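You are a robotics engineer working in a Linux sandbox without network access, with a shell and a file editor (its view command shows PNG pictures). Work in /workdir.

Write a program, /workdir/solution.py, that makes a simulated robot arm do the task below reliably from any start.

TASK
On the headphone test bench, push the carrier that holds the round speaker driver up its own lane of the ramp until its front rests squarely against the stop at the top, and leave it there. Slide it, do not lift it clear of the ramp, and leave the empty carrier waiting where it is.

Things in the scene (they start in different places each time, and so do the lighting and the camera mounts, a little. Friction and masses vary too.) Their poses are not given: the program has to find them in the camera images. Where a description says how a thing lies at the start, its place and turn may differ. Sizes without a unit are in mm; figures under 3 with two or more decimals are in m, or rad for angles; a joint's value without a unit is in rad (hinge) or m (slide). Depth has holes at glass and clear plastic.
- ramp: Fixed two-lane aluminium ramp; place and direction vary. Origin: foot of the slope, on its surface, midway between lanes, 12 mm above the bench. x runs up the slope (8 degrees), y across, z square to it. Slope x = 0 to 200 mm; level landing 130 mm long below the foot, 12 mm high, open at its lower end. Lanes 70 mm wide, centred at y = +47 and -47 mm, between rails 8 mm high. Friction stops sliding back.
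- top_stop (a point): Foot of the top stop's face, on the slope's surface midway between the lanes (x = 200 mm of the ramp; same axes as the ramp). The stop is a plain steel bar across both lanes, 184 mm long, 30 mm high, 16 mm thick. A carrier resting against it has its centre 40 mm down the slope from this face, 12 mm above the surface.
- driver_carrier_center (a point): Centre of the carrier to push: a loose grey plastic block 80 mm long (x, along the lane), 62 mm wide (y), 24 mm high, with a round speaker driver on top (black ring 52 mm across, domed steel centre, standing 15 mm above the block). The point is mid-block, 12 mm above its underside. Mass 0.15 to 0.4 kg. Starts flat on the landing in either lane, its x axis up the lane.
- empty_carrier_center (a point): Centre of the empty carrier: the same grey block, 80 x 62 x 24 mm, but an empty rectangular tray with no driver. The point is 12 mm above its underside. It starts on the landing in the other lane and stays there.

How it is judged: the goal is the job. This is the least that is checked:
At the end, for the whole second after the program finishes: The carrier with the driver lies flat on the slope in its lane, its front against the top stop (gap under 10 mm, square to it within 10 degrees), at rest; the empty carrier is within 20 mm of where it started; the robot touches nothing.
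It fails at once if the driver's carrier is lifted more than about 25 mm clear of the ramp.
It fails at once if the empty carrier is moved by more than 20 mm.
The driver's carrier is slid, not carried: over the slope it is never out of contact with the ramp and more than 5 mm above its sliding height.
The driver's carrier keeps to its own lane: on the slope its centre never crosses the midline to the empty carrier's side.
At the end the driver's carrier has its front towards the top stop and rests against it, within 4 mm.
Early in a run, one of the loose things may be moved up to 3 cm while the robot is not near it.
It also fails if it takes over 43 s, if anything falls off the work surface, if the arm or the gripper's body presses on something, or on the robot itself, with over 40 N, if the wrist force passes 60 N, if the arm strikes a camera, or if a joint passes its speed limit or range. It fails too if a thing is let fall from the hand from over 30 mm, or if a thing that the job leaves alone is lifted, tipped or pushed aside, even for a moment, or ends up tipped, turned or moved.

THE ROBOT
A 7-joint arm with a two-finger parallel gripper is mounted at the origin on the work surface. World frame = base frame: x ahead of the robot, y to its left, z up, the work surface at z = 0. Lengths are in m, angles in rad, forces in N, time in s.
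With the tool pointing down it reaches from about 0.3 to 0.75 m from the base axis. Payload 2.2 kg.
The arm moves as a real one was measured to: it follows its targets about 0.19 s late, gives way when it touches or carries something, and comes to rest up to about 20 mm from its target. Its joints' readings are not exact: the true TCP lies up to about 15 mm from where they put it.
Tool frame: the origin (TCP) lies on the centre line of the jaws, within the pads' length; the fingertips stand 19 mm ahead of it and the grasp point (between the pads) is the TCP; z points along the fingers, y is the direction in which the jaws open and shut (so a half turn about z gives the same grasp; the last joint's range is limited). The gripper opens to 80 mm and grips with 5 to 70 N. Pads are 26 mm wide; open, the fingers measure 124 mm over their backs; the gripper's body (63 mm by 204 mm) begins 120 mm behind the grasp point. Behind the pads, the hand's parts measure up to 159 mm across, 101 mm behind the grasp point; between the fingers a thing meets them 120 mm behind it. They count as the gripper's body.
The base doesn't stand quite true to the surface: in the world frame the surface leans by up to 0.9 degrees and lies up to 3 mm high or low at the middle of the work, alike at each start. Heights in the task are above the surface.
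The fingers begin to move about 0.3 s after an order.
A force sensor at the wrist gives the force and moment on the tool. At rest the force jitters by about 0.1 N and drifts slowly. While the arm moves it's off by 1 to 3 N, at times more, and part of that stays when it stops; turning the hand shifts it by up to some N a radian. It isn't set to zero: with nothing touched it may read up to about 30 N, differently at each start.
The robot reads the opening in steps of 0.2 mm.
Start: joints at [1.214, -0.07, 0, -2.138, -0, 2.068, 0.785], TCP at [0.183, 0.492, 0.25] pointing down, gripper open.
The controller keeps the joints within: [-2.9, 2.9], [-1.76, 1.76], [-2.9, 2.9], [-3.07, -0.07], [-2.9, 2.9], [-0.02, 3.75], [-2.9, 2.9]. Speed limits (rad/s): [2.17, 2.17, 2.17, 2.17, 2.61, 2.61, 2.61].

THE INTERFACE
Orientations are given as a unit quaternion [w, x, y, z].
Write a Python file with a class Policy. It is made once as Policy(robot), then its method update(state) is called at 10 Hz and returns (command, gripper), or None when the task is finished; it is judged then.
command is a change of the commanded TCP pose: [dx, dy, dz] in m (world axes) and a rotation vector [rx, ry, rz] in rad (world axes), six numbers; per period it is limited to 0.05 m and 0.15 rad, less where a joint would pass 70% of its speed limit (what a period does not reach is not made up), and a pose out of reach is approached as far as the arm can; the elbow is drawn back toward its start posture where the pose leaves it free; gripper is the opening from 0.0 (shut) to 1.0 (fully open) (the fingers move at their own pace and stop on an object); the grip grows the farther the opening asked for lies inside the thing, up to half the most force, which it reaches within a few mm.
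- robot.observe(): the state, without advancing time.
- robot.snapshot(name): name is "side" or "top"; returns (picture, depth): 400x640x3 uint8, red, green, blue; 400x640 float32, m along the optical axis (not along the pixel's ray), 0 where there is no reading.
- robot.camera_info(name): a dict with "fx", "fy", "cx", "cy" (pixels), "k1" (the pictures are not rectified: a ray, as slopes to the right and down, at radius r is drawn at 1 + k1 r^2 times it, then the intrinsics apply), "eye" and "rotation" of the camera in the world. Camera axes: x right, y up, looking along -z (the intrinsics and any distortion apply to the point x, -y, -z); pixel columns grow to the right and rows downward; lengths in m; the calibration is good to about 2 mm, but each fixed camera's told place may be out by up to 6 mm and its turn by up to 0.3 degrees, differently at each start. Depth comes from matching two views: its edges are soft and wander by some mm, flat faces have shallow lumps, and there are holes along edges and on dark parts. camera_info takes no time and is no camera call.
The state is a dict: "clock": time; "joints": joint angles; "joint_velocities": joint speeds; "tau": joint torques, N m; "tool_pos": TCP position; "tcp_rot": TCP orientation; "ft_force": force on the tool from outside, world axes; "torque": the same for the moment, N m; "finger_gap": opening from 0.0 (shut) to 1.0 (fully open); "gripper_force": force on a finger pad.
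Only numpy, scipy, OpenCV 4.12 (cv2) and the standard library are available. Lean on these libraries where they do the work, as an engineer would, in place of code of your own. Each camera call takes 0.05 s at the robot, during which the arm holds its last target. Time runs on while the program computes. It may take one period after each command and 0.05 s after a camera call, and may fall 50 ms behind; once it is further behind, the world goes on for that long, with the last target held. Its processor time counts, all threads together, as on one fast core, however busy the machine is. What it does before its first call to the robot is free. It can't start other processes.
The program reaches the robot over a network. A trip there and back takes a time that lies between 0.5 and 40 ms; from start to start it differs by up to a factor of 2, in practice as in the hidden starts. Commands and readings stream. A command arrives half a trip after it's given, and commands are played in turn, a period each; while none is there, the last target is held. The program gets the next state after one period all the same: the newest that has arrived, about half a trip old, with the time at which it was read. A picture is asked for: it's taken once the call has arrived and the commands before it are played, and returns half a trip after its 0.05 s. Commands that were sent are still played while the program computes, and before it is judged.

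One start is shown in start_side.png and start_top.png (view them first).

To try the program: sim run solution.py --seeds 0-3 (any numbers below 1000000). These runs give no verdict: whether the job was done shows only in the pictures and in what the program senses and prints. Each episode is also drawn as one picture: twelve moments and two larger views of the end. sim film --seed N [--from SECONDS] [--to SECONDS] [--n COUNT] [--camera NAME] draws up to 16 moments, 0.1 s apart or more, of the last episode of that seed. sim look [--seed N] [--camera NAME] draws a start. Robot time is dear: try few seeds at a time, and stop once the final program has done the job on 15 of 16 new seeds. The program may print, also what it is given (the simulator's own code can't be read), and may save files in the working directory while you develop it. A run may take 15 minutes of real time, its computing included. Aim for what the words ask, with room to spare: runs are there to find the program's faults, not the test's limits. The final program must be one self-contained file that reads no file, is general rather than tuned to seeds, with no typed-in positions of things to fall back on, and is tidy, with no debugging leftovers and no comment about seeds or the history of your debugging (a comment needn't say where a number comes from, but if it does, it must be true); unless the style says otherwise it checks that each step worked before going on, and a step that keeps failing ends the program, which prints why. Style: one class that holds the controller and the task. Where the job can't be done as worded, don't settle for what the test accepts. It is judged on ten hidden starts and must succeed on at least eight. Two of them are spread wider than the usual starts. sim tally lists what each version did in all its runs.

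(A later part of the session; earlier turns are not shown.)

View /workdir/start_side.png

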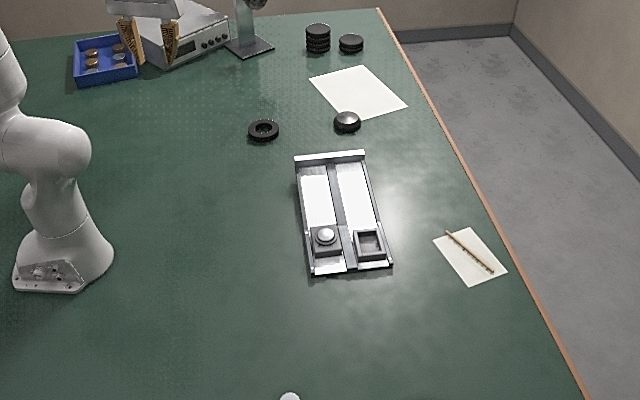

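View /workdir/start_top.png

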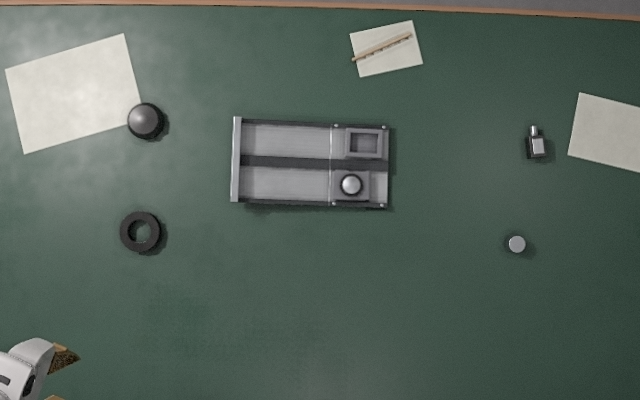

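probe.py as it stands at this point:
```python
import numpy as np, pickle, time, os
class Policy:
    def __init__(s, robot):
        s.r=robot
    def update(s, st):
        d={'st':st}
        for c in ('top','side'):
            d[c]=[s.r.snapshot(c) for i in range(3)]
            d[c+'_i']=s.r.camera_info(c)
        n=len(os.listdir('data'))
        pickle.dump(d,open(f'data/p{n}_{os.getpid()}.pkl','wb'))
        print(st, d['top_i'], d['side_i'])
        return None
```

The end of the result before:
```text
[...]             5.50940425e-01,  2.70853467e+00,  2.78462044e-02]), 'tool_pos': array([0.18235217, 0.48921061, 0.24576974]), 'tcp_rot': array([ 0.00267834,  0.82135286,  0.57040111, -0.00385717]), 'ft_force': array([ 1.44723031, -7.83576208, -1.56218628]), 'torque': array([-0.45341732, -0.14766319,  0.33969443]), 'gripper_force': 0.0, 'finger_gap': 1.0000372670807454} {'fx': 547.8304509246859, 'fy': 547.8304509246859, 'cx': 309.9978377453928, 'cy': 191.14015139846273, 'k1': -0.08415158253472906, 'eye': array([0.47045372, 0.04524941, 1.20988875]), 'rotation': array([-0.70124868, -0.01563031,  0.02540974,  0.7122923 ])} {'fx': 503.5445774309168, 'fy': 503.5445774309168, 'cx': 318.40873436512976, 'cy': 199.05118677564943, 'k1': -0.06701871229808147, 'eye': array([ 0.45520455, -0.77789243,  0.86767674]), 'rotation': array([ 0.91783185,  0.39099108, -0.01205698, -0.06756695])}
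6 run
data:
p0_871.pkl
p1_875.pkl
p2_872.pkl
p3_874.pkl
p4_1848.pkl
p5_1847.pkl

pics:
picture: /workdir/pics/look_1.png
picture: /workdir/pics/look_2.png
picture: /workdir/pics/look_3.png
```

```bash
cd /workdir; cat > v.py <<'E'
import pickle,glob,numpy as np,cv2
fs=sorted(glob.glob('data/p*.pkl'))
rows=[np.hstack([pickle.load(open(f,'rb'))[c][0][0] for c in('top','side')]) for f in fs]
cv2.imwrite('a.png',np.vstack(rows[:3])[:,:,::-1]);cv2.imwrite('b.png',np.vstack(rows[3:])[:,:,::-1])
E
python v.py; python -c "import matplotlib"
```

View /workdir/a.png

View /workdir/b.png

View /workdir/pics/look_1.png

```text
Traceback (most recent call last):
  File "<string>", line 1, in <module>
    import matplotlib
ModuleNotFoundError: No module named 'matplotlib'
```

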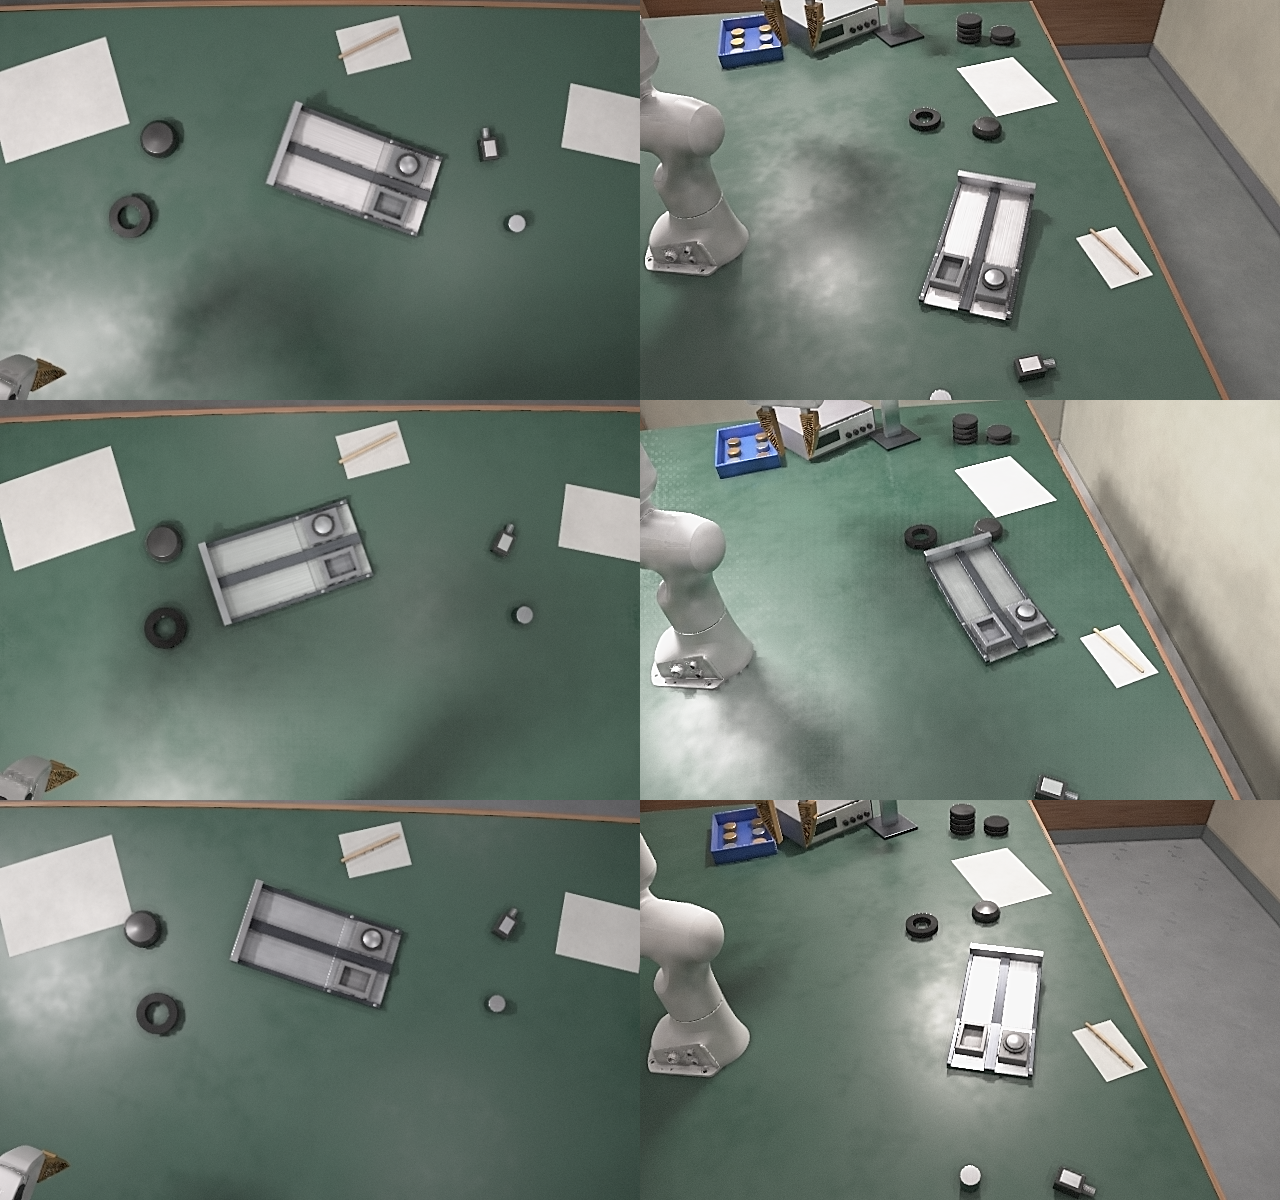

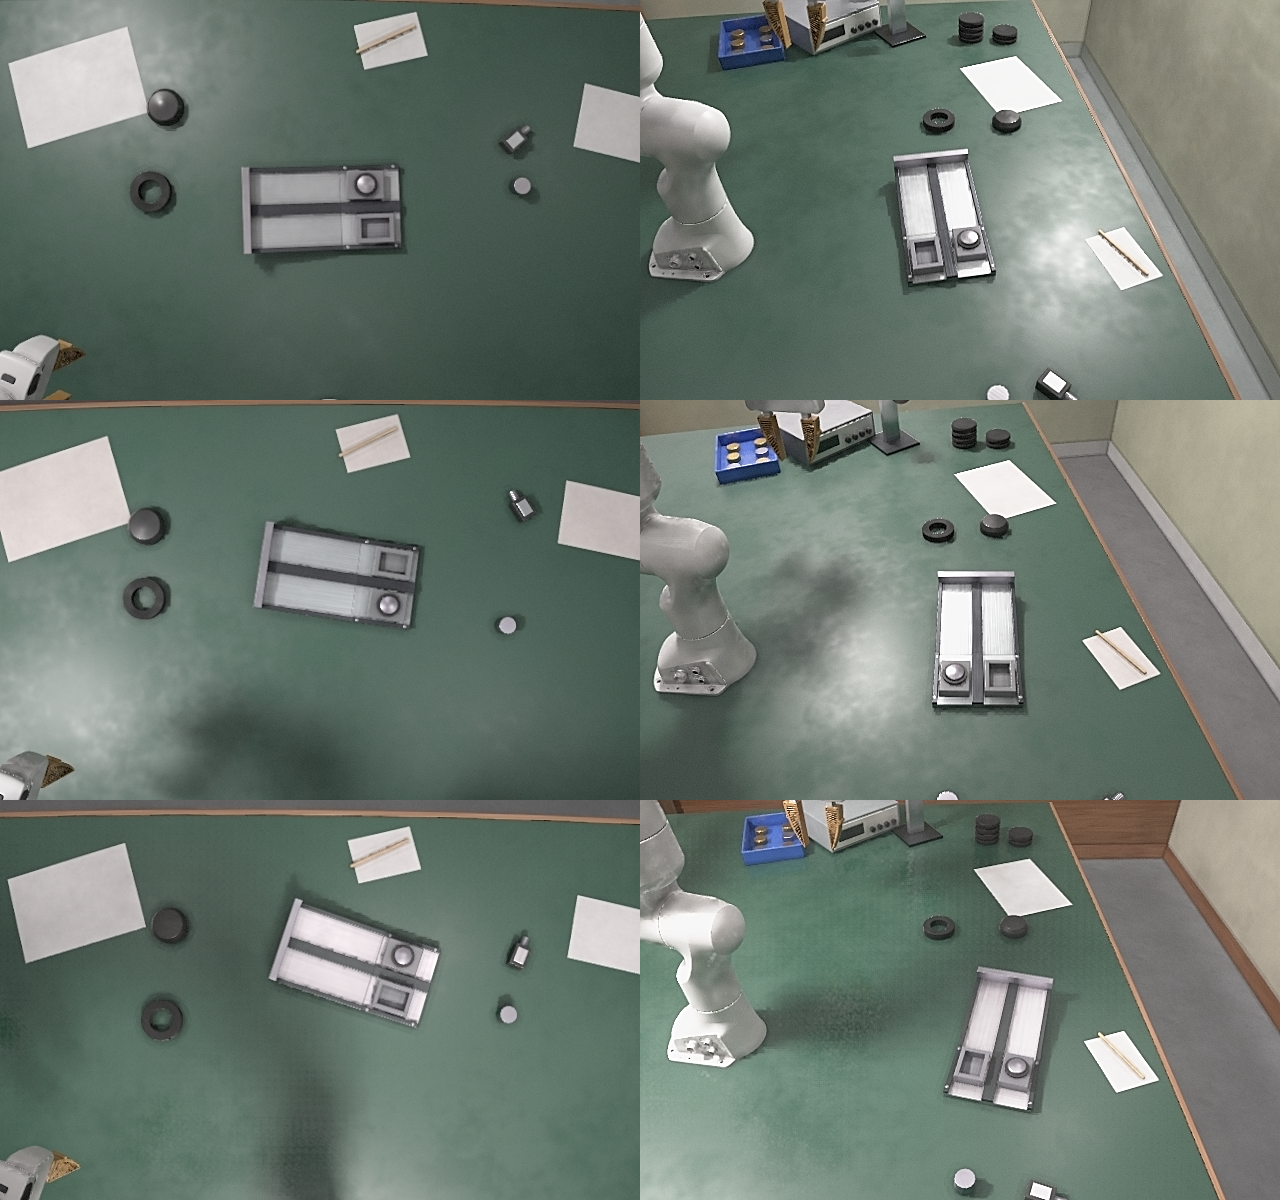

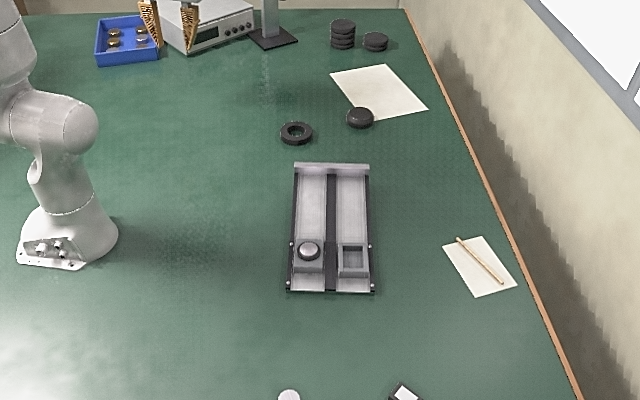

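```bash
cd /workdir; cat > v2.py <<'E'
import pickle,glob,numpy as np,cv2
from scipy.spatial.transform import Rotation as R
from scipy.interpolate import griddata
def cloud(d,i):
    v,u=np.mgrid[:400,:640]
    K=np.array([[i['fx'],0,i['cx']],[0,i['fy'],i['cy']],[0,0,1]])
    n=cv2.undistortPoints(np.stack([u,v],-1).reshape(-1,1,2).astype(float),K,np.array([i['k1'],0,0,0])).reshape(400,640,2)
    p=np.stack([n[...,0]*d,-n[...,1]*d,-d],-1)
    return p@R.from_quat(i['rotation'],scalar_first=True).as_matrix().T+i['eye']
if __name__=='__main__':
  fs=sorted(glob.glob('data/p*.pkl'))
  rows=[]
  for f in fs[:3]:
    D=pickle.load(open(f,'rb'));row=[]
    for c in('top','side'):
        d=D[c][0][1];P=cloud(d,D[c+'_i'])
        ds=np.array([x[1] for x in D[c]]);ok=(ds>0).all(0)
        print(c,'temporal',np.median(ds.std(0)[ok]))
        m=(d>0)&(abs(P[...,2])<.015)&(P[...,0]>.2)&(P[...,0]<.8)&(abs(P[...,1])<.4)
        for k in range(4):
            co=np.linalg.lstsq(np.c_[P[m][:,:2],np.ones(m.sum())],P[m][:,2],rcond=None)[0]
            h=P[...,2]-P[...,:2]@co[:2]-co[2]; m&=abs(h)<.005
        print(co,h[m].std())
        im=cv2.applyColorMap(np.clip((h+.01)/.09*255,0,255).astype(np.uint8),cv2.COLORMAP_TURBO);im[d==0]=0
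        sl=(slice(80,260),slice(190,460)) if c=='top' else (slice(120,330),slice(260,430))
        if c=='top': row.append(cv2.resize(D[c][0][0][sl][:,:,::-1],(675,450),interpolation=cv2.INTER_CUBIC))
        a=im[sl];row.append(cv2.resize(a,(int(a.shape[1]*450/a.shape[0]),450),interpolation=0))
    rows.append(np.hstack(row))
  cv2.imwrite('a.png',np.vstack(rows))
E
python v2.py
```

View /workdir/a.png

```text
top temporal 0.0017175442
[-0.01263595  0.00541981  0.00715296] 0.002264317362465237
side temporal 0.0022534495
[-0.0153303   0.00616901  0.00272286] 0.0019792694494329983
top temporal 0.0017898164
[-0.01327492  0.00969429  0.00219984] 0.0022268344921298096
side temporal 0.0021675036
[-0.01149518  0.00523156 -0.00195974] 0.001925558722053925
top temporal 0.0017961431
[-0.00759185  0.00550892  0.00095163] 0.0022406850504302755
side temporal 0.002255295
[-0.00713397  0.00455333  0.00468047] 0.0021112585173388328
```

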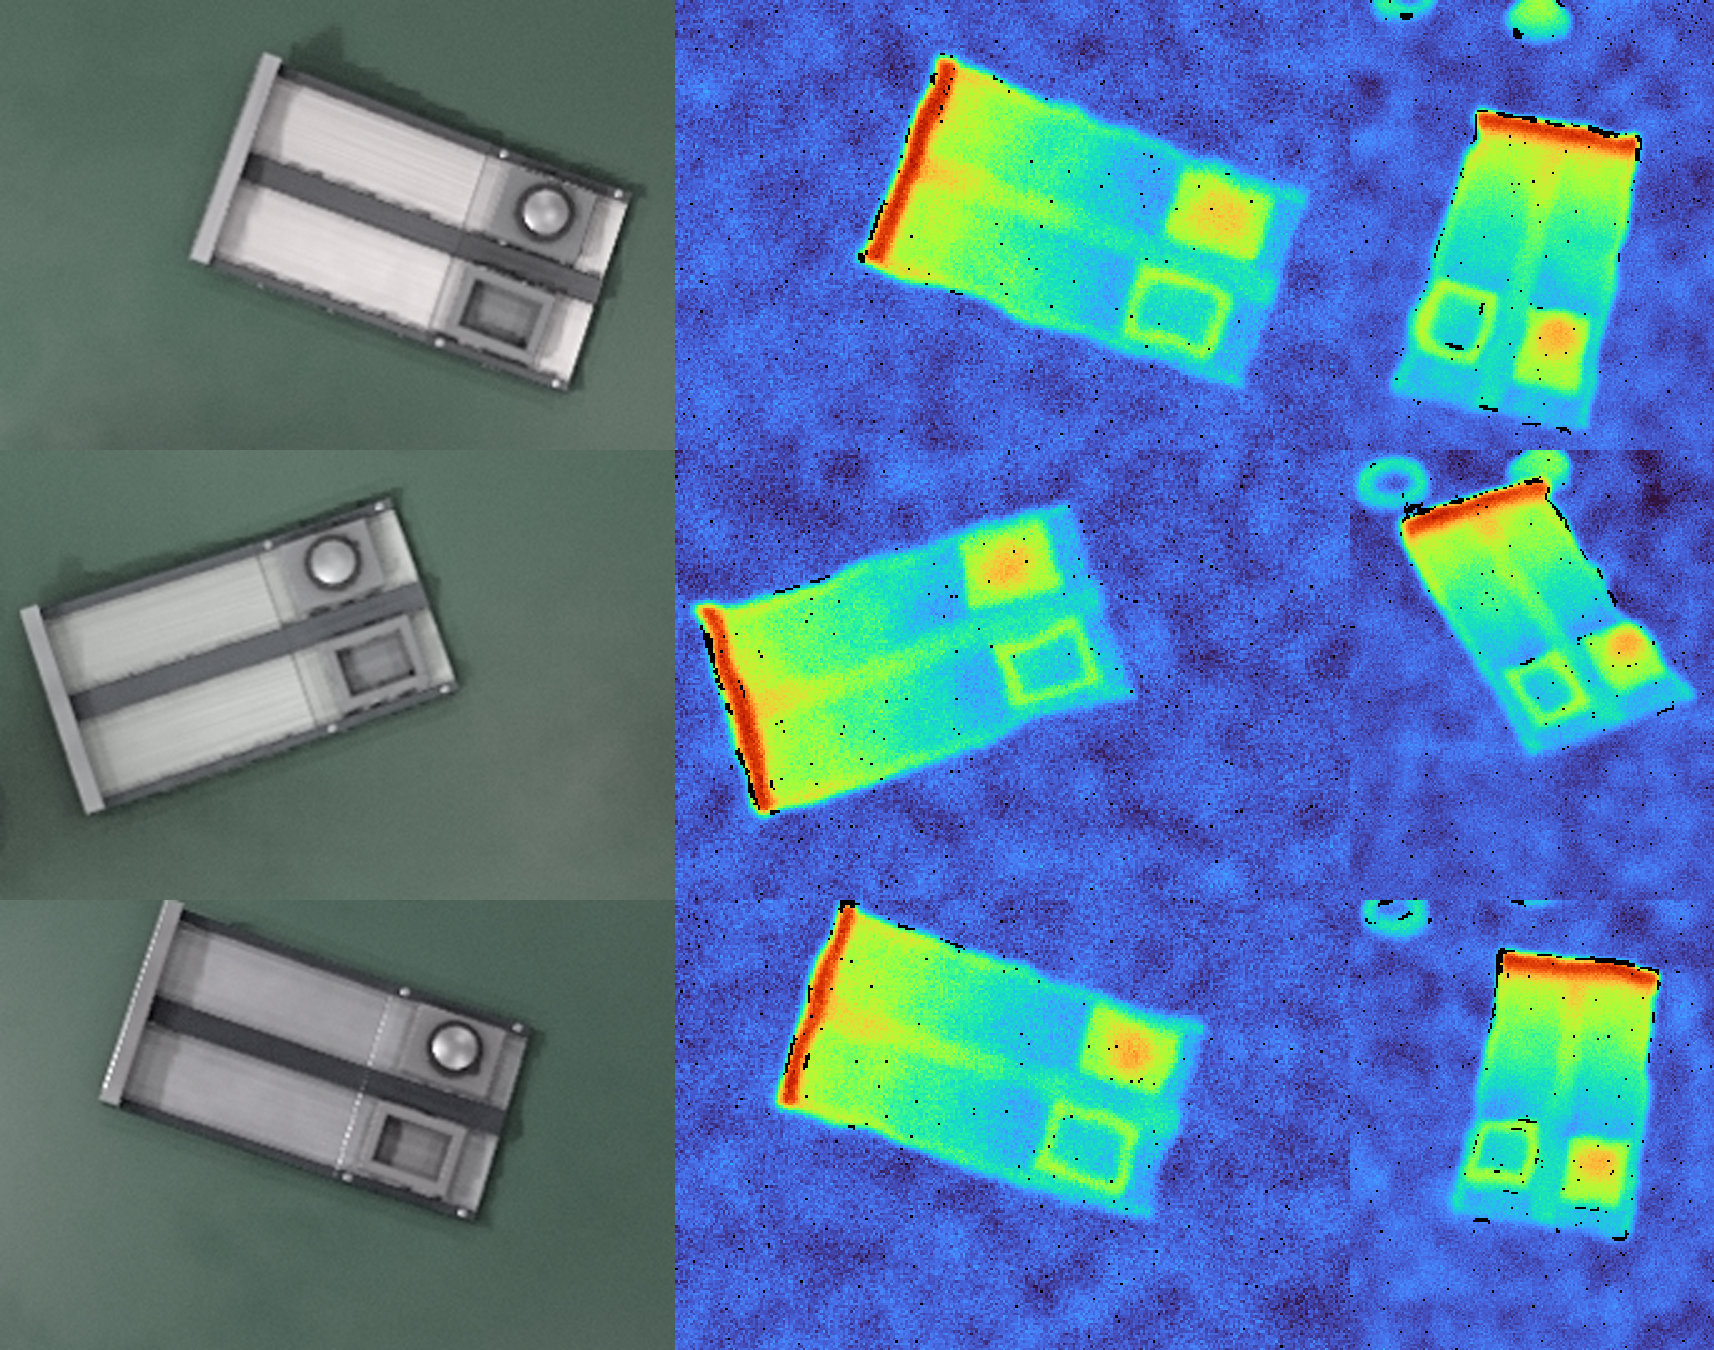

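```bash
cd /workdir; cat > per.py <<'E'
import pickle,glob,numpy as np,cv2,time
from v2 import cloud
from scipy.optimize import least_squares
from scipy.spatial.transform import Rotation as R
S=np.radians(8)
def level(P):
    P=P[np.isfinite(P[:,2])]
    q=P[(abs(P[:,2])<.025)&(np.hypot(P[:,0],P[:,1])<.8)&(P[:,0]>.15)&(abs(P[:,1])<.5)][::11]
    A=np.c_[q[:,:2],np.ones(len(q))]
    co=least_squares(lambda c:A@c-q[:,2],np.zeros(3),loss='cauchy',f_scale=.003).x
    P=P.copy();P[:,2]-=P[:,:2]@co[:2]+co[2]
    return P,co
def hmodel(u,v):
    h=.012+np.maximum(u,0)*np.tan(S)
    h=h+.008*((abs(v)<.012)|(abs(v)>.082))
    h=np.where(u>.194,.07,h)
    h=np.where((abs(u+.065)<.04)&(abs(abs(v)-.047)<.031),.034,h)
    return h*((u>-.13)&(u<.212)&(abs(v)<.092))
def coarse(P):
    c=.005;n=240;o=np.array([.5,0])-n/2*c
    ij=np.floor((P[:,:2]-o)/c).astype(int);m=((ij>=0)&(ij<n)).all(1)
    k=ij[m,1]*n+ij[m,0]
    H=(np.bincount(k,np.clip(P[m,2],0,.09),n*n)/np.maximum(np.bincount(k,minlength=n*n),1)).reshape(n,n).astype(np.float32)
    us=np.arange(-.145,.23,c);vs=np.arange(-.105,.106,c)
    T=hmodel(*np.meshgrid(us,vs)).astype(np.float32)
    best=[]
    for a in range(0,360,5):
        M=cv2.getRotationMatrix2D((n/2,n/2),a,1)
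        mn,_,loc,_=cv2.minMaxLoc(cv2.matchTemplate(cv2.warpAffine(H,M,(n,n)),T,cv2.TM_SQDIFF))
        p=cv2.invertAffineTransform(M)@[loc[0]-us[0]/c,loc[1]-vs[0]/c,1]
        best.append((np.sqrt(mn/T.size),*(o+(p+.5)*c),np.radians(a)))
    return min(best)
def toramp(P,p):
    return (P-[p[0],p[1],0])@R.from_euler('z',p[2]).as_matrix()
if __name__=='__main__':
  rows=[]
  for f in sorted(glob.glob('data/p*.pkl')):
    D=pickle.load(open(f,'rb'));row=[]
    for c in('top','side'):
        ds=np.array([x[1] for x in D[c]]);d=np.where(ds>0,ds,np.nan).mean(0)
        P,co=level(cloud(d,D[c+'_i']).reshape(-1,3))
        if c=='top':
            t=time.time();b=coarse(P);print(np.round(b,4),time.time()-t)
        Q=toramp(P,b[1:])
        im=np.full((330,800,3),255,np.uint8)
        for vv,col in((.047,(0,0,255)),(-.047,(255,0,0))):
            for q in Q[abs(Q[:,1]-vv)<.008]:
                cv2.circle(im,(int((q[0]+.16)*2000),int(310-q[2]*4000)),1,col,-1)
        row.append(im)
    rows.append(np.hstack(row))
  cv2.imwrite('a.png',np.vstack(rows[:4]))
E
python per.py
cat > probe2.py <<'E'
import numpy as np, pickle, os, sys
sys.path.insert(0,'/workdir')
from scipy.spatial.transform import Rotation as R
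E
python - <<'E'
s=open('/workdir/per.py').read().split("if __name__")[0].replace("from v2 import cloud\n","")
c=open('/workdir/v2.py').read().split("if __name__")[0]
open('/workdir/probe2.py','w').write(c+s+'''
import os
class Policy:
    def __init__(s,r): s.r=r; s.g=None; s.log=[]; s.shots=[]
    def update(s,st):
        s.st=st
        if s.g is None:
            s.g=s.run(); s.c=st['tool_pos'].copy(); s.R=R.from_quat(st['tcp_rot'],scalar_first=True)
        o=next(s.g,None)
        s.log.append((st,s.c.copy(),s.R.as_quat(scalar_first=True)))
        return o
    def go(s,p,Rg,T,gr,wait=8):
        p0=s.c.copy();rv=(Rg*s.R.inv()).as_rotvec();n=int(T*10);l=0
        for i in range(1,n+1):
            a=.5-.5*np.cos(np.pi*i/n);d=(p-p0)*(a-l);r=rv*(a-l);l=a
            s.c=s.c+d;s.R=R.from_rotvec(r)*s.R
            yield np.r_[d,r],gr
        for i in range(wait): yield np.zeros(6),gr
        print(s.st['clock'],'err',np.round((s.st['tool_pos']-s.c)*1e3,1),np.round(np.degrees((R.from_quat(s.st['tcp_rot'],scalar_first=True)*s.R.inv()).as_rotvec()),2),s.st['ft_force'].round(1))
    def shot(s):
        s.shots.append({'st':s.st,**{c:[s.r.snapshot(c) for i in range(2)] for c in('top','side')},**{c+'_i':s.r.camera_info(c) for c in('top','side')}})
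    def run(s):
        s.shot();D=s.shots[0]
        d=D['top'][0][1];P,co=level(cloud(np.where(d>0,d,np.nan),D['top_i']).reshape(-1,3))
        b=coarse(P)[1:];Z=R.from_euler('z',b[2]);W=lambda u,v,w:Z.apply([u,v,w])+[b[0],b[1],0]
        Rg=Z*R.from_euler('x',np.pi)
        yield from s.go(W(-.16,.047,.2),Rg,3,0);s.shot()
        yield from s.go(W(-.16,.047,.09),Rg,1.5,0);s.shot()
        yield from s.go(W(-.16,.047,.09),Rg,.2,.3);s.shot()
        yield from s.go(W(-.16,.047,.12),Rg*R.from_euler('z',np.pi/2),2,0);s.shot()
        yield from s.go(W(-.18,.047,.05),Rg,2,0)
        f0=s.st['ft_force']
        for i in range(60):
            if (s.st['ft_force']-f0)[2]>10:break
            s.c[2]-=.0015;yield np.r_[0,0,-.0015,0,0,0],0
        yield from s.go(s.c.copy(),Rg,.1,0,4);s.shot()
        yield from s.go(W(-.16,.047,.12),Rg,1,0)
        yield from s.go(W(.1,.047,.12),Rg,5,0);s.shot()
        pickle.dump((s.shots,s.log,b),open(f'data/q_{os.getpid()}.pkl','wb'))
''')
E
sim run probe2.py --seeds 0-1
```

View /workdir/a.png

```text
[ 0.0083  0.5832 -0.112   1.2217] 0.18433737754821777
[0.0091 0.6341 0.0504 1.9199] 0.21601390838623047
[ 0.0093  0.65   -0.0267  1.309 ] 0.14805006980895996
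[ 0.0086  0.4993 -0.0179  1.6581] 0.13513469696044922
[ 0.0076  0.5651 -0.0745  1.3963] 0.15439939498901367
[ 0.0091  0.6064 -0.0926  1.309 ] 0.17697906494140625
seed 0: ran (27.31 s, 0.11 s of it while the program computed)
  peaks (forces smoothed over 0.04 s; joint_speed as a share of its limit): {'wrist_N': 12.85, 'joint_speed': 0.47}
  printed:
    4.1583 err [-6.4  5.  -2. ] [ 0.12  0.6  -0.44] [  3.3   6.5 -11.2]
    6.7167 err [-4.2  5.3 -0.2] [ 0.79  1.2  -0.45] [  3.4   6.8 -11.1]
    7.975 err [-3.1  7.  -1.6] [ 1.41  0.9  -0.36] [  3.6   6.8 -11.4]
    11.0333 err [ 2.2  4.  -6.8] [ 0.26 -0.5   0.53] [  3.8   6.2 -11.2]
    14.0917 err [-4.6  7.7  1.8] [ 1.26  0.85 -0.96] [  3.4   6.8 -11.2]
    17.8917 err [-4.6  7.4 20.1] [ 1.23  0.79 -0.78] [0.  8.8 0.7]
    19.95 err [-0.   0.8 -2.7] [ 0.34 -0.1   0.86] [  3.6   6.9 -11.1]
    25.75 err [-4.9  3.1 -1.1] [ 1.05 -0.34  0.53] [  3.4   6.7 -10.8]
seed 1: ran (27.36 s, 0.09 s of it while the program computed)
  peaks (forces smoothed over 0.04 s; joint_speed as a share of its limit): {'wrist_N': 12.82, 'joint_speed': 0.46}
  printed:
    4.1333 err [-2.2  5.2 -4.6] [ 0.84  0.07 -0.36] [ 1.2 -6.1 -3.1]
    6.6833 err [-4.   4.7 -1. ] [1.14 1.33 0.52] [ 1.  -6.1 -2.9]
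    7.9417 err [-3.9  4.7 -2.2] [1.14 1.36 0.52] [ 1.3 -6.3 -2.5]
    10.9917 err [ 2.9  1.8 -7.1] [-0.04 -0.35  0.69] [ 1.1 -6.5 -3. ]
    14.0417 err [-9.6  5.8  1.1] [ 0.79  1.36 -0.79] [ 1.3 -6.  -2.9]
    17.9417 err [-10.1   3.1  21.3] [ 0.28  1.46 -0.44] [-2.4 -5.5  9.6]
    19.9917 err [ 1.9 -0.6 -2.4] [-0.03  0.17  0.65] [ 1.1 -6.6 -3. ]
    25.7917 err [ 0.8 -0.2 -4.4] [-0.04  1.59  0.89] [ 1.5 -6.1 -3. ]
seed 0 drawn, picture: /workdir/pics/film_8_0.png
seed 1 drawn, picture: /workdir/pics/film_8_1.png
2 run
```

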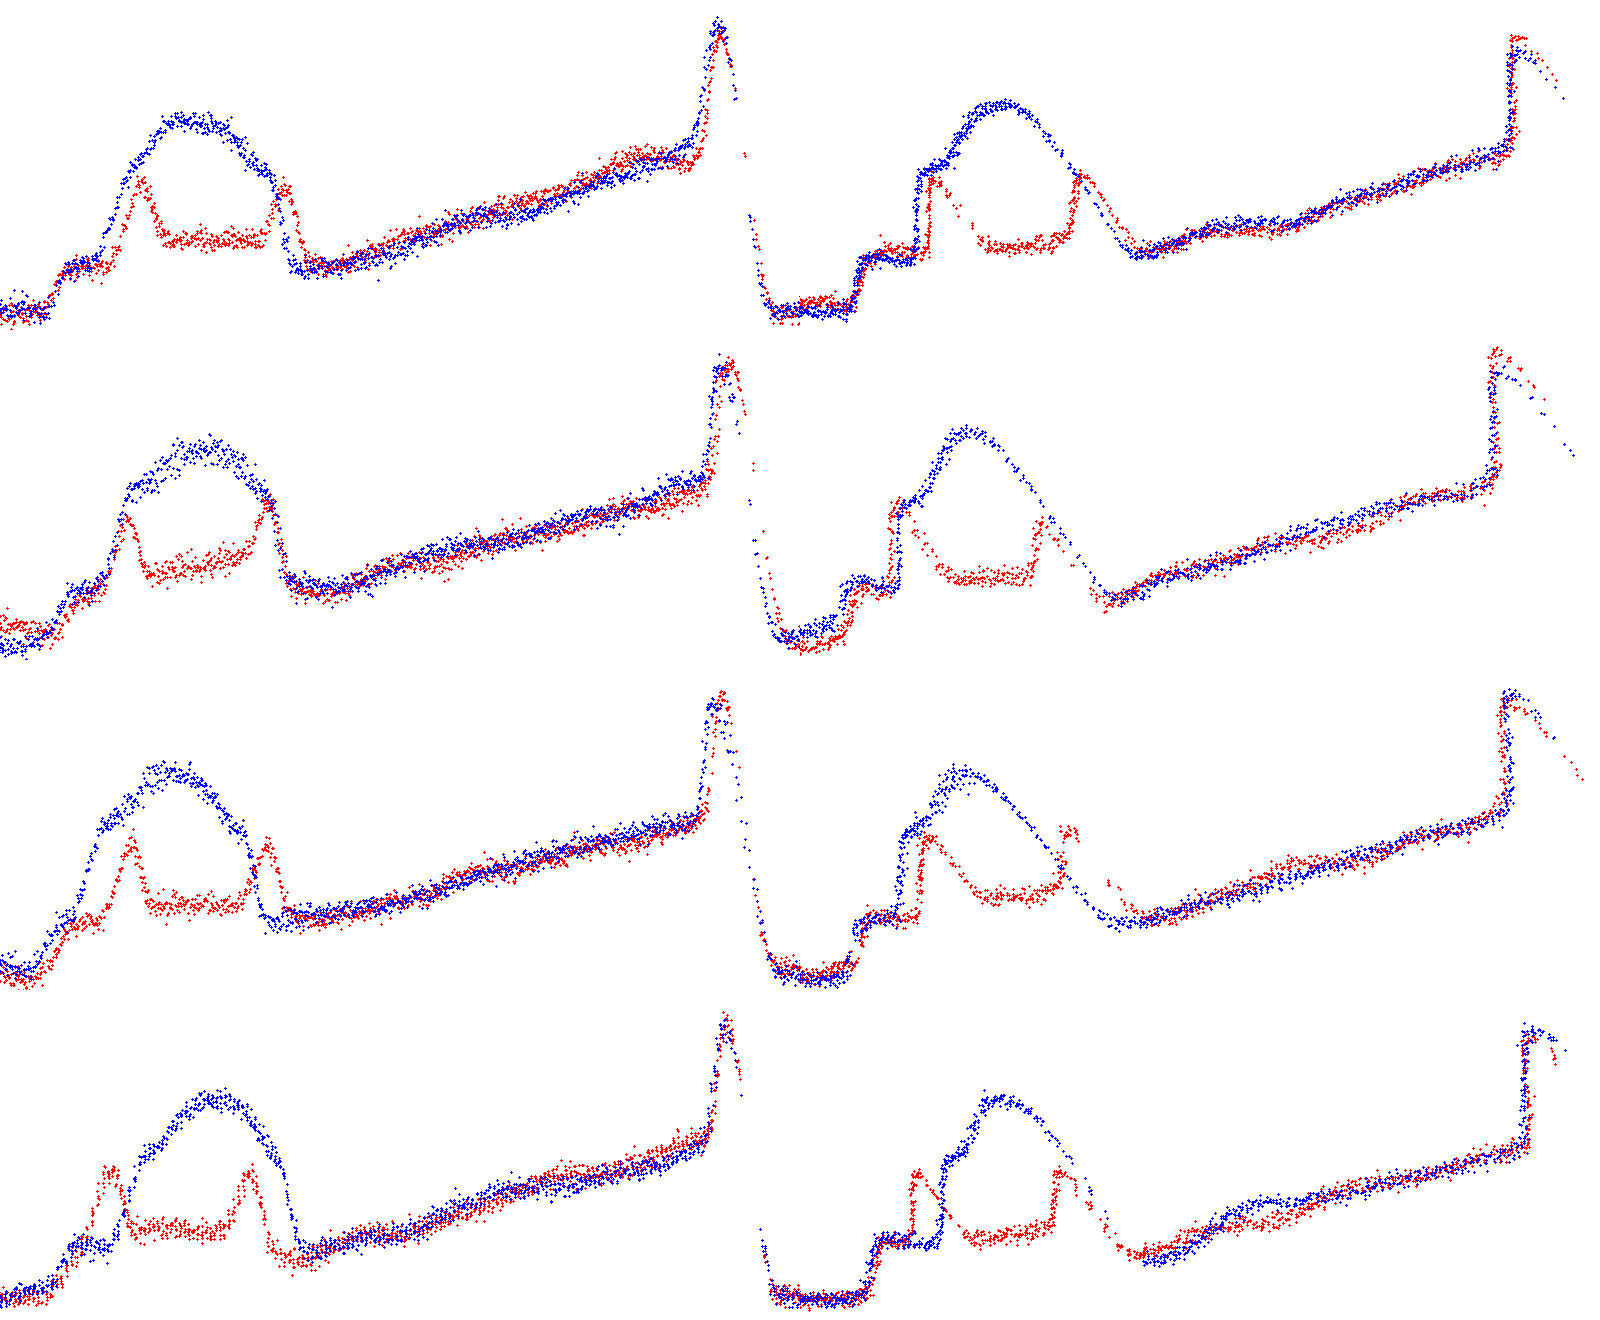

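```bash
cd /workdir; cat > v3.py <<'E'
from per import *
def proj(p,i):
    q=(p-i['eye'])@R.from_quat(i['rotation'],scalar_first=True).as_matrix()
    x,y=q[0]/-q[2],q[1]/q[2];k=1+i['k1']*(x*x+y*y)
    return int(i['fx']*x*k+i['cx']),int(i['fy']*y*k+i['cy'])
rows=[]
for f in sorted(glob.glob('data/q_*.pkl')):
    sh,log,b=pickle.load(open(f,'rb'));r1=[];r2=[]
    for D in sh[1:6]:
        i=D['side_i'];st=D['st'];u,v=proj(st['tool_pos'],i)
        im=cv2.copyMakeBorder(D['side'][0][0][:,:,::-1],80,80,80,80,0)[v+80-65:v+80+35,u+80-45:u+80+45]
        im=cv2.resize(im,None,fx=4,fy=4,interpolation=cv2.INTER_CUBIC);cv2.circle(im,(182,262),3,(0,0,255),-1);r1.append(im)
        d=D['side'][0][1];P=cloud(d,i)[d>0]
        Q=(P-st['tool_pos'])@R.from_quat(st['tcp_rot'],scalar_first=True).as_matrix()
        Q=Q[(abs(Q[:,:2])<.045).all(1)&(Q[:,2]<.04)&(Q[:,2]>-.15)]
        im=np.full((400,360,3),255,np.uint8)
        for k in(0,1):
            cv2.line(im,(90+180*k,0),(90+180*k,400),(0,200,0))
            for q in Q: cv2.circle(im,(int(90+180*k+q[k]*2000),int(300+q[2]*2000)),1,(255*k,0,0),-1)
        cv2.line(im,(0,338),(360,338),(0,0,255));r2.append(im)
    rows+=[np.hstack(r1),np.hstack(r2)]
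    print(sh[5]['st']['tool_pos'],[level(cloud(np.where(sh[0][c][0][1]>0,sh[0][c][0][1],np.nan),sh[0][c+'_i']).reshape(-1,3))[1]@np.r_[sh[5]['st']['tool_pos'][:2],1] for c in('top','side')])
cv2.imwrite('a.png',np.vstack(rows))
for st,c,q in log[95:200:2]: print(round(st['clock'],2),(c*1e3).round(1),((st['tool_pos']-c)*1e3).round(1),(st['ft_force']-log[0][0]['ft_force']).round(1))
E
python v3.py
```

View /workdir/a.png

View /workdir/pics/film_8_0.png

```text
[ 0.47291571 -0.25770464  0.02056571] [np.float64(-0.0001361238947397269), np.float64(-0.006090583835113924)]
[ 0.61525359 -0.13227373  0.02027945] [np.float64(-0.007414131068820141), np.float64(-0.010260852813516502)]
10.59 [ 620.2 -116.1  120. ] [ 2.5 -1.  -6.7] [-0.   0.2 -0.1]
10.79 [ 620.2 -116.1  120. ] [ 2.8  0.8 -6.9] [-0.1  0.3  0.2]
10.99 [ 620.2 -116.2  119.6] [ 2.8  1.9 -6.6] [ 0.2 -0.  -0.1]
11.44 [ 620.5 -117.1  116.2] [ 2.8  3.7 -3.2] [-0.1 -0.6 -0.2]
11.64 [ 621.  -118.9  109.7] [2.1 6.3 2.6] [-0.3 -0.4  0.1]
11.84 [ 621.6 -121.4  100.9] [ 0.6  8.2 10.3] [-0.2 -0.5  1.2]
12.04 [ 622.4 -124.2   90.5] [-3.2  9.1 16.4] [0.8 0.3 0.3]
12.24 [ 623.2 -127.2   79.5] [-6.5  9.8 18.4] [-0.1  0.5  1. ]
12.44 [ 624.  -130.1   69.1] [-7.8  9.7 17.4] [ 0.6 -0.5  0.3]
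12.64 [ 624.6 -132.6   60.3] [-8.9  9.2 15. ] [0.4 0.2 0.7]
12.84 [ 625.1 -134.3   53.8] [-10.    8.4  11.5] [0.6 0.7 0.5]
13.04 [ 625.3 -135.3   50.4] [-10.8   7.4   7. ] [-0.2  0.6  0.9]
13.24 [ 625.4 -135.4   50. ] [-10.7   6.3   2.6] [1.1 0.6 0.1]
13.44 [ 625.4 -135.4   50. ] [-10.2   6.    0.8] [-0.1  0.  -0. ]
13.64 [ 625.4 -135.4   50. ] [-9.7  5.8  1. ] [ 0.3  0.3 -0.1]
13.84 [ 625.4 -135.4   50. ] [-9.6  5.8  1.1] [ 0.4  0.5 -0.4]
14.04 [ 625.4 -135.4   48.5] [-9.6  5.8  2.6] [0.4 0.5 0. ]
14.24 [ 625.4 -135.4   45.5] [-9.7  5.6  5.4] [0.3 0.8 0.3]
14.44 [ 625.4 -135.4   42.5] [-9.8  4.5  6.4] [-0.1  0.6 -0.6]
14.64 [ 625.4 -135.4   39.5] [-9.9  4.1  6. ] [0.2 0.7 0.5]
14.84 [ 625.4 -135.4   36.5] [-9.9  3.9  5.8] [0.4 0.7 0.4]
15.04 [ 625.4 -135.4   33.5] [-10.    3.6   5.9] [0.3 0.1 0.1]
15.24 [ 625.4 -135.4   30.5] [-10.    3.2   6. ] [ 0.4  0.5 -0.3]
15.44 [ 625.4 -135.4   27.5] [-10.1   3.    6. ] [0.5 0.1 0.6]
15.64 [ 625.4 -135.4   24.5] [-10.1   3.    6.1] [-0.2  0.1 -0.3]
15.84 [ 625.4 -135.4   21.5] [-10.2   3.    6.1] [-0.   0.1 -0.2]
16.04 [ 625.4 -135.4   18.5] [-10.2   3.1   6.1] [-0.1  0.1 -0.2]
16.24 [ 625.4 -135.4   15.5] [-10.3   3.1   6.2] [0.1 0.8 0.2]
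16.44 [ 625.4 -135.4   12.5] [-10.1   3.1   8.5] [-1.   0.5  2.8]
16.64 [ 625.4 -135.4    9.5] [-10.2   3.1  11.4] [-0.7  0.6  4.2]
16.84 [ 625.4 -135.4    6.5] [-10.1   3.1  14.2] [-1.5  0.6  5.8]
17.04 [ 625.4 -135.4    3.5] [-10.1   3.1  17.1] [-2.2  0.5  7.5]
17.24 [ 6.254e+02 -1.354e+02  5.000e-01] [-10.1   3.1  20. ] [-2.4  0.9  9.2]
17.44 [ 625.4 -135.4   -1. ] [-10.1   3.1  21.4] [-3.   0.9 11.1]
17.64 [ 625.4 -135.4   -1. ] [-10.1   3.1  21.3] [-3.3  1.  11.9]
17.84 [ 625.4 -135.4   -1. ] [-10.1   3.1  21.3] [-3.4  1.2 12.2]
18.29 [ 624.9 -133.6   10.6] [-9.6  1.3  9.7] [-3.4  0.9 12.4]
18.49 [ 623.6 -128.7   40.8] [ -8.1  -3.5 -20.3] [-4.9  0.7 10.6]
18.69 [ 622.  -122.8   78.2] [ -3.7  -8.  -54.7] [ 0.4 -0.4 -0.6]
18.89 [ 620.7 -117.9  108.4] [  3.3  -7.9 -62.1] [-0.5 -0.   0.6]
19.09 [ 620.2 -116.1  120. ] [  4.8  -4.6 -34.1] [ 0.2  0.1 -0. ]
19.29 [ 620.2 -116.1  120. ] [ 3.3 -1.2 -6.9] [0.7 0.5 0. ]
19.49 [ 620.2 -116.1  120. ] [ 2.4 -0.5 -2.3] [0.1 0.  0.1]
19.69 [ 620.2 -116.1  120. ] [ 2.  -0.4 -2.4] [ 0.1 -0.1  0.1]
19.89 [ 620.2 -116.1  120. ] [ 2.  -0.5 -2.4] [ 0.2  0.2 -0.4]
20.09 [ 619.9 -115.1  120. ] [ 2.2 -1.6 -2.4] [ 0.3  0.1 -0.3]
20.29 [ 619.1 -112.1  120. ] [ 3.  -4.2 -2.4] [ 0.2  0.2 -0.4]
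20.49 [ 617.8 -107.3  120. ] [ 4.4 -7.3 -2.7] [ 0.4  0.1 -0.2]
20.69 [ 616.  -100.5  120. ] [  5.7 -10.2  -3.7] [-0.  -0.3  0.5]
20.89 [613.8 -92.1 120. ] [  7.2 -13.   -5.3] [-0.2 -0.9 -0.3]
21.09 [611.1 -82.  120. ] [  8.2 -15.6  -6.4] [ 0.4 -0.3 -0.1]
21.29 [608.  -70.5 120. ] [  8.4 -18.   -6.1] [ 0.8  0.6 -0.1]
21.49 [604.6 -57.8 120. ] [  8.2 -20.1  -5.6] [ 0.1  0.1 -0.6]
```

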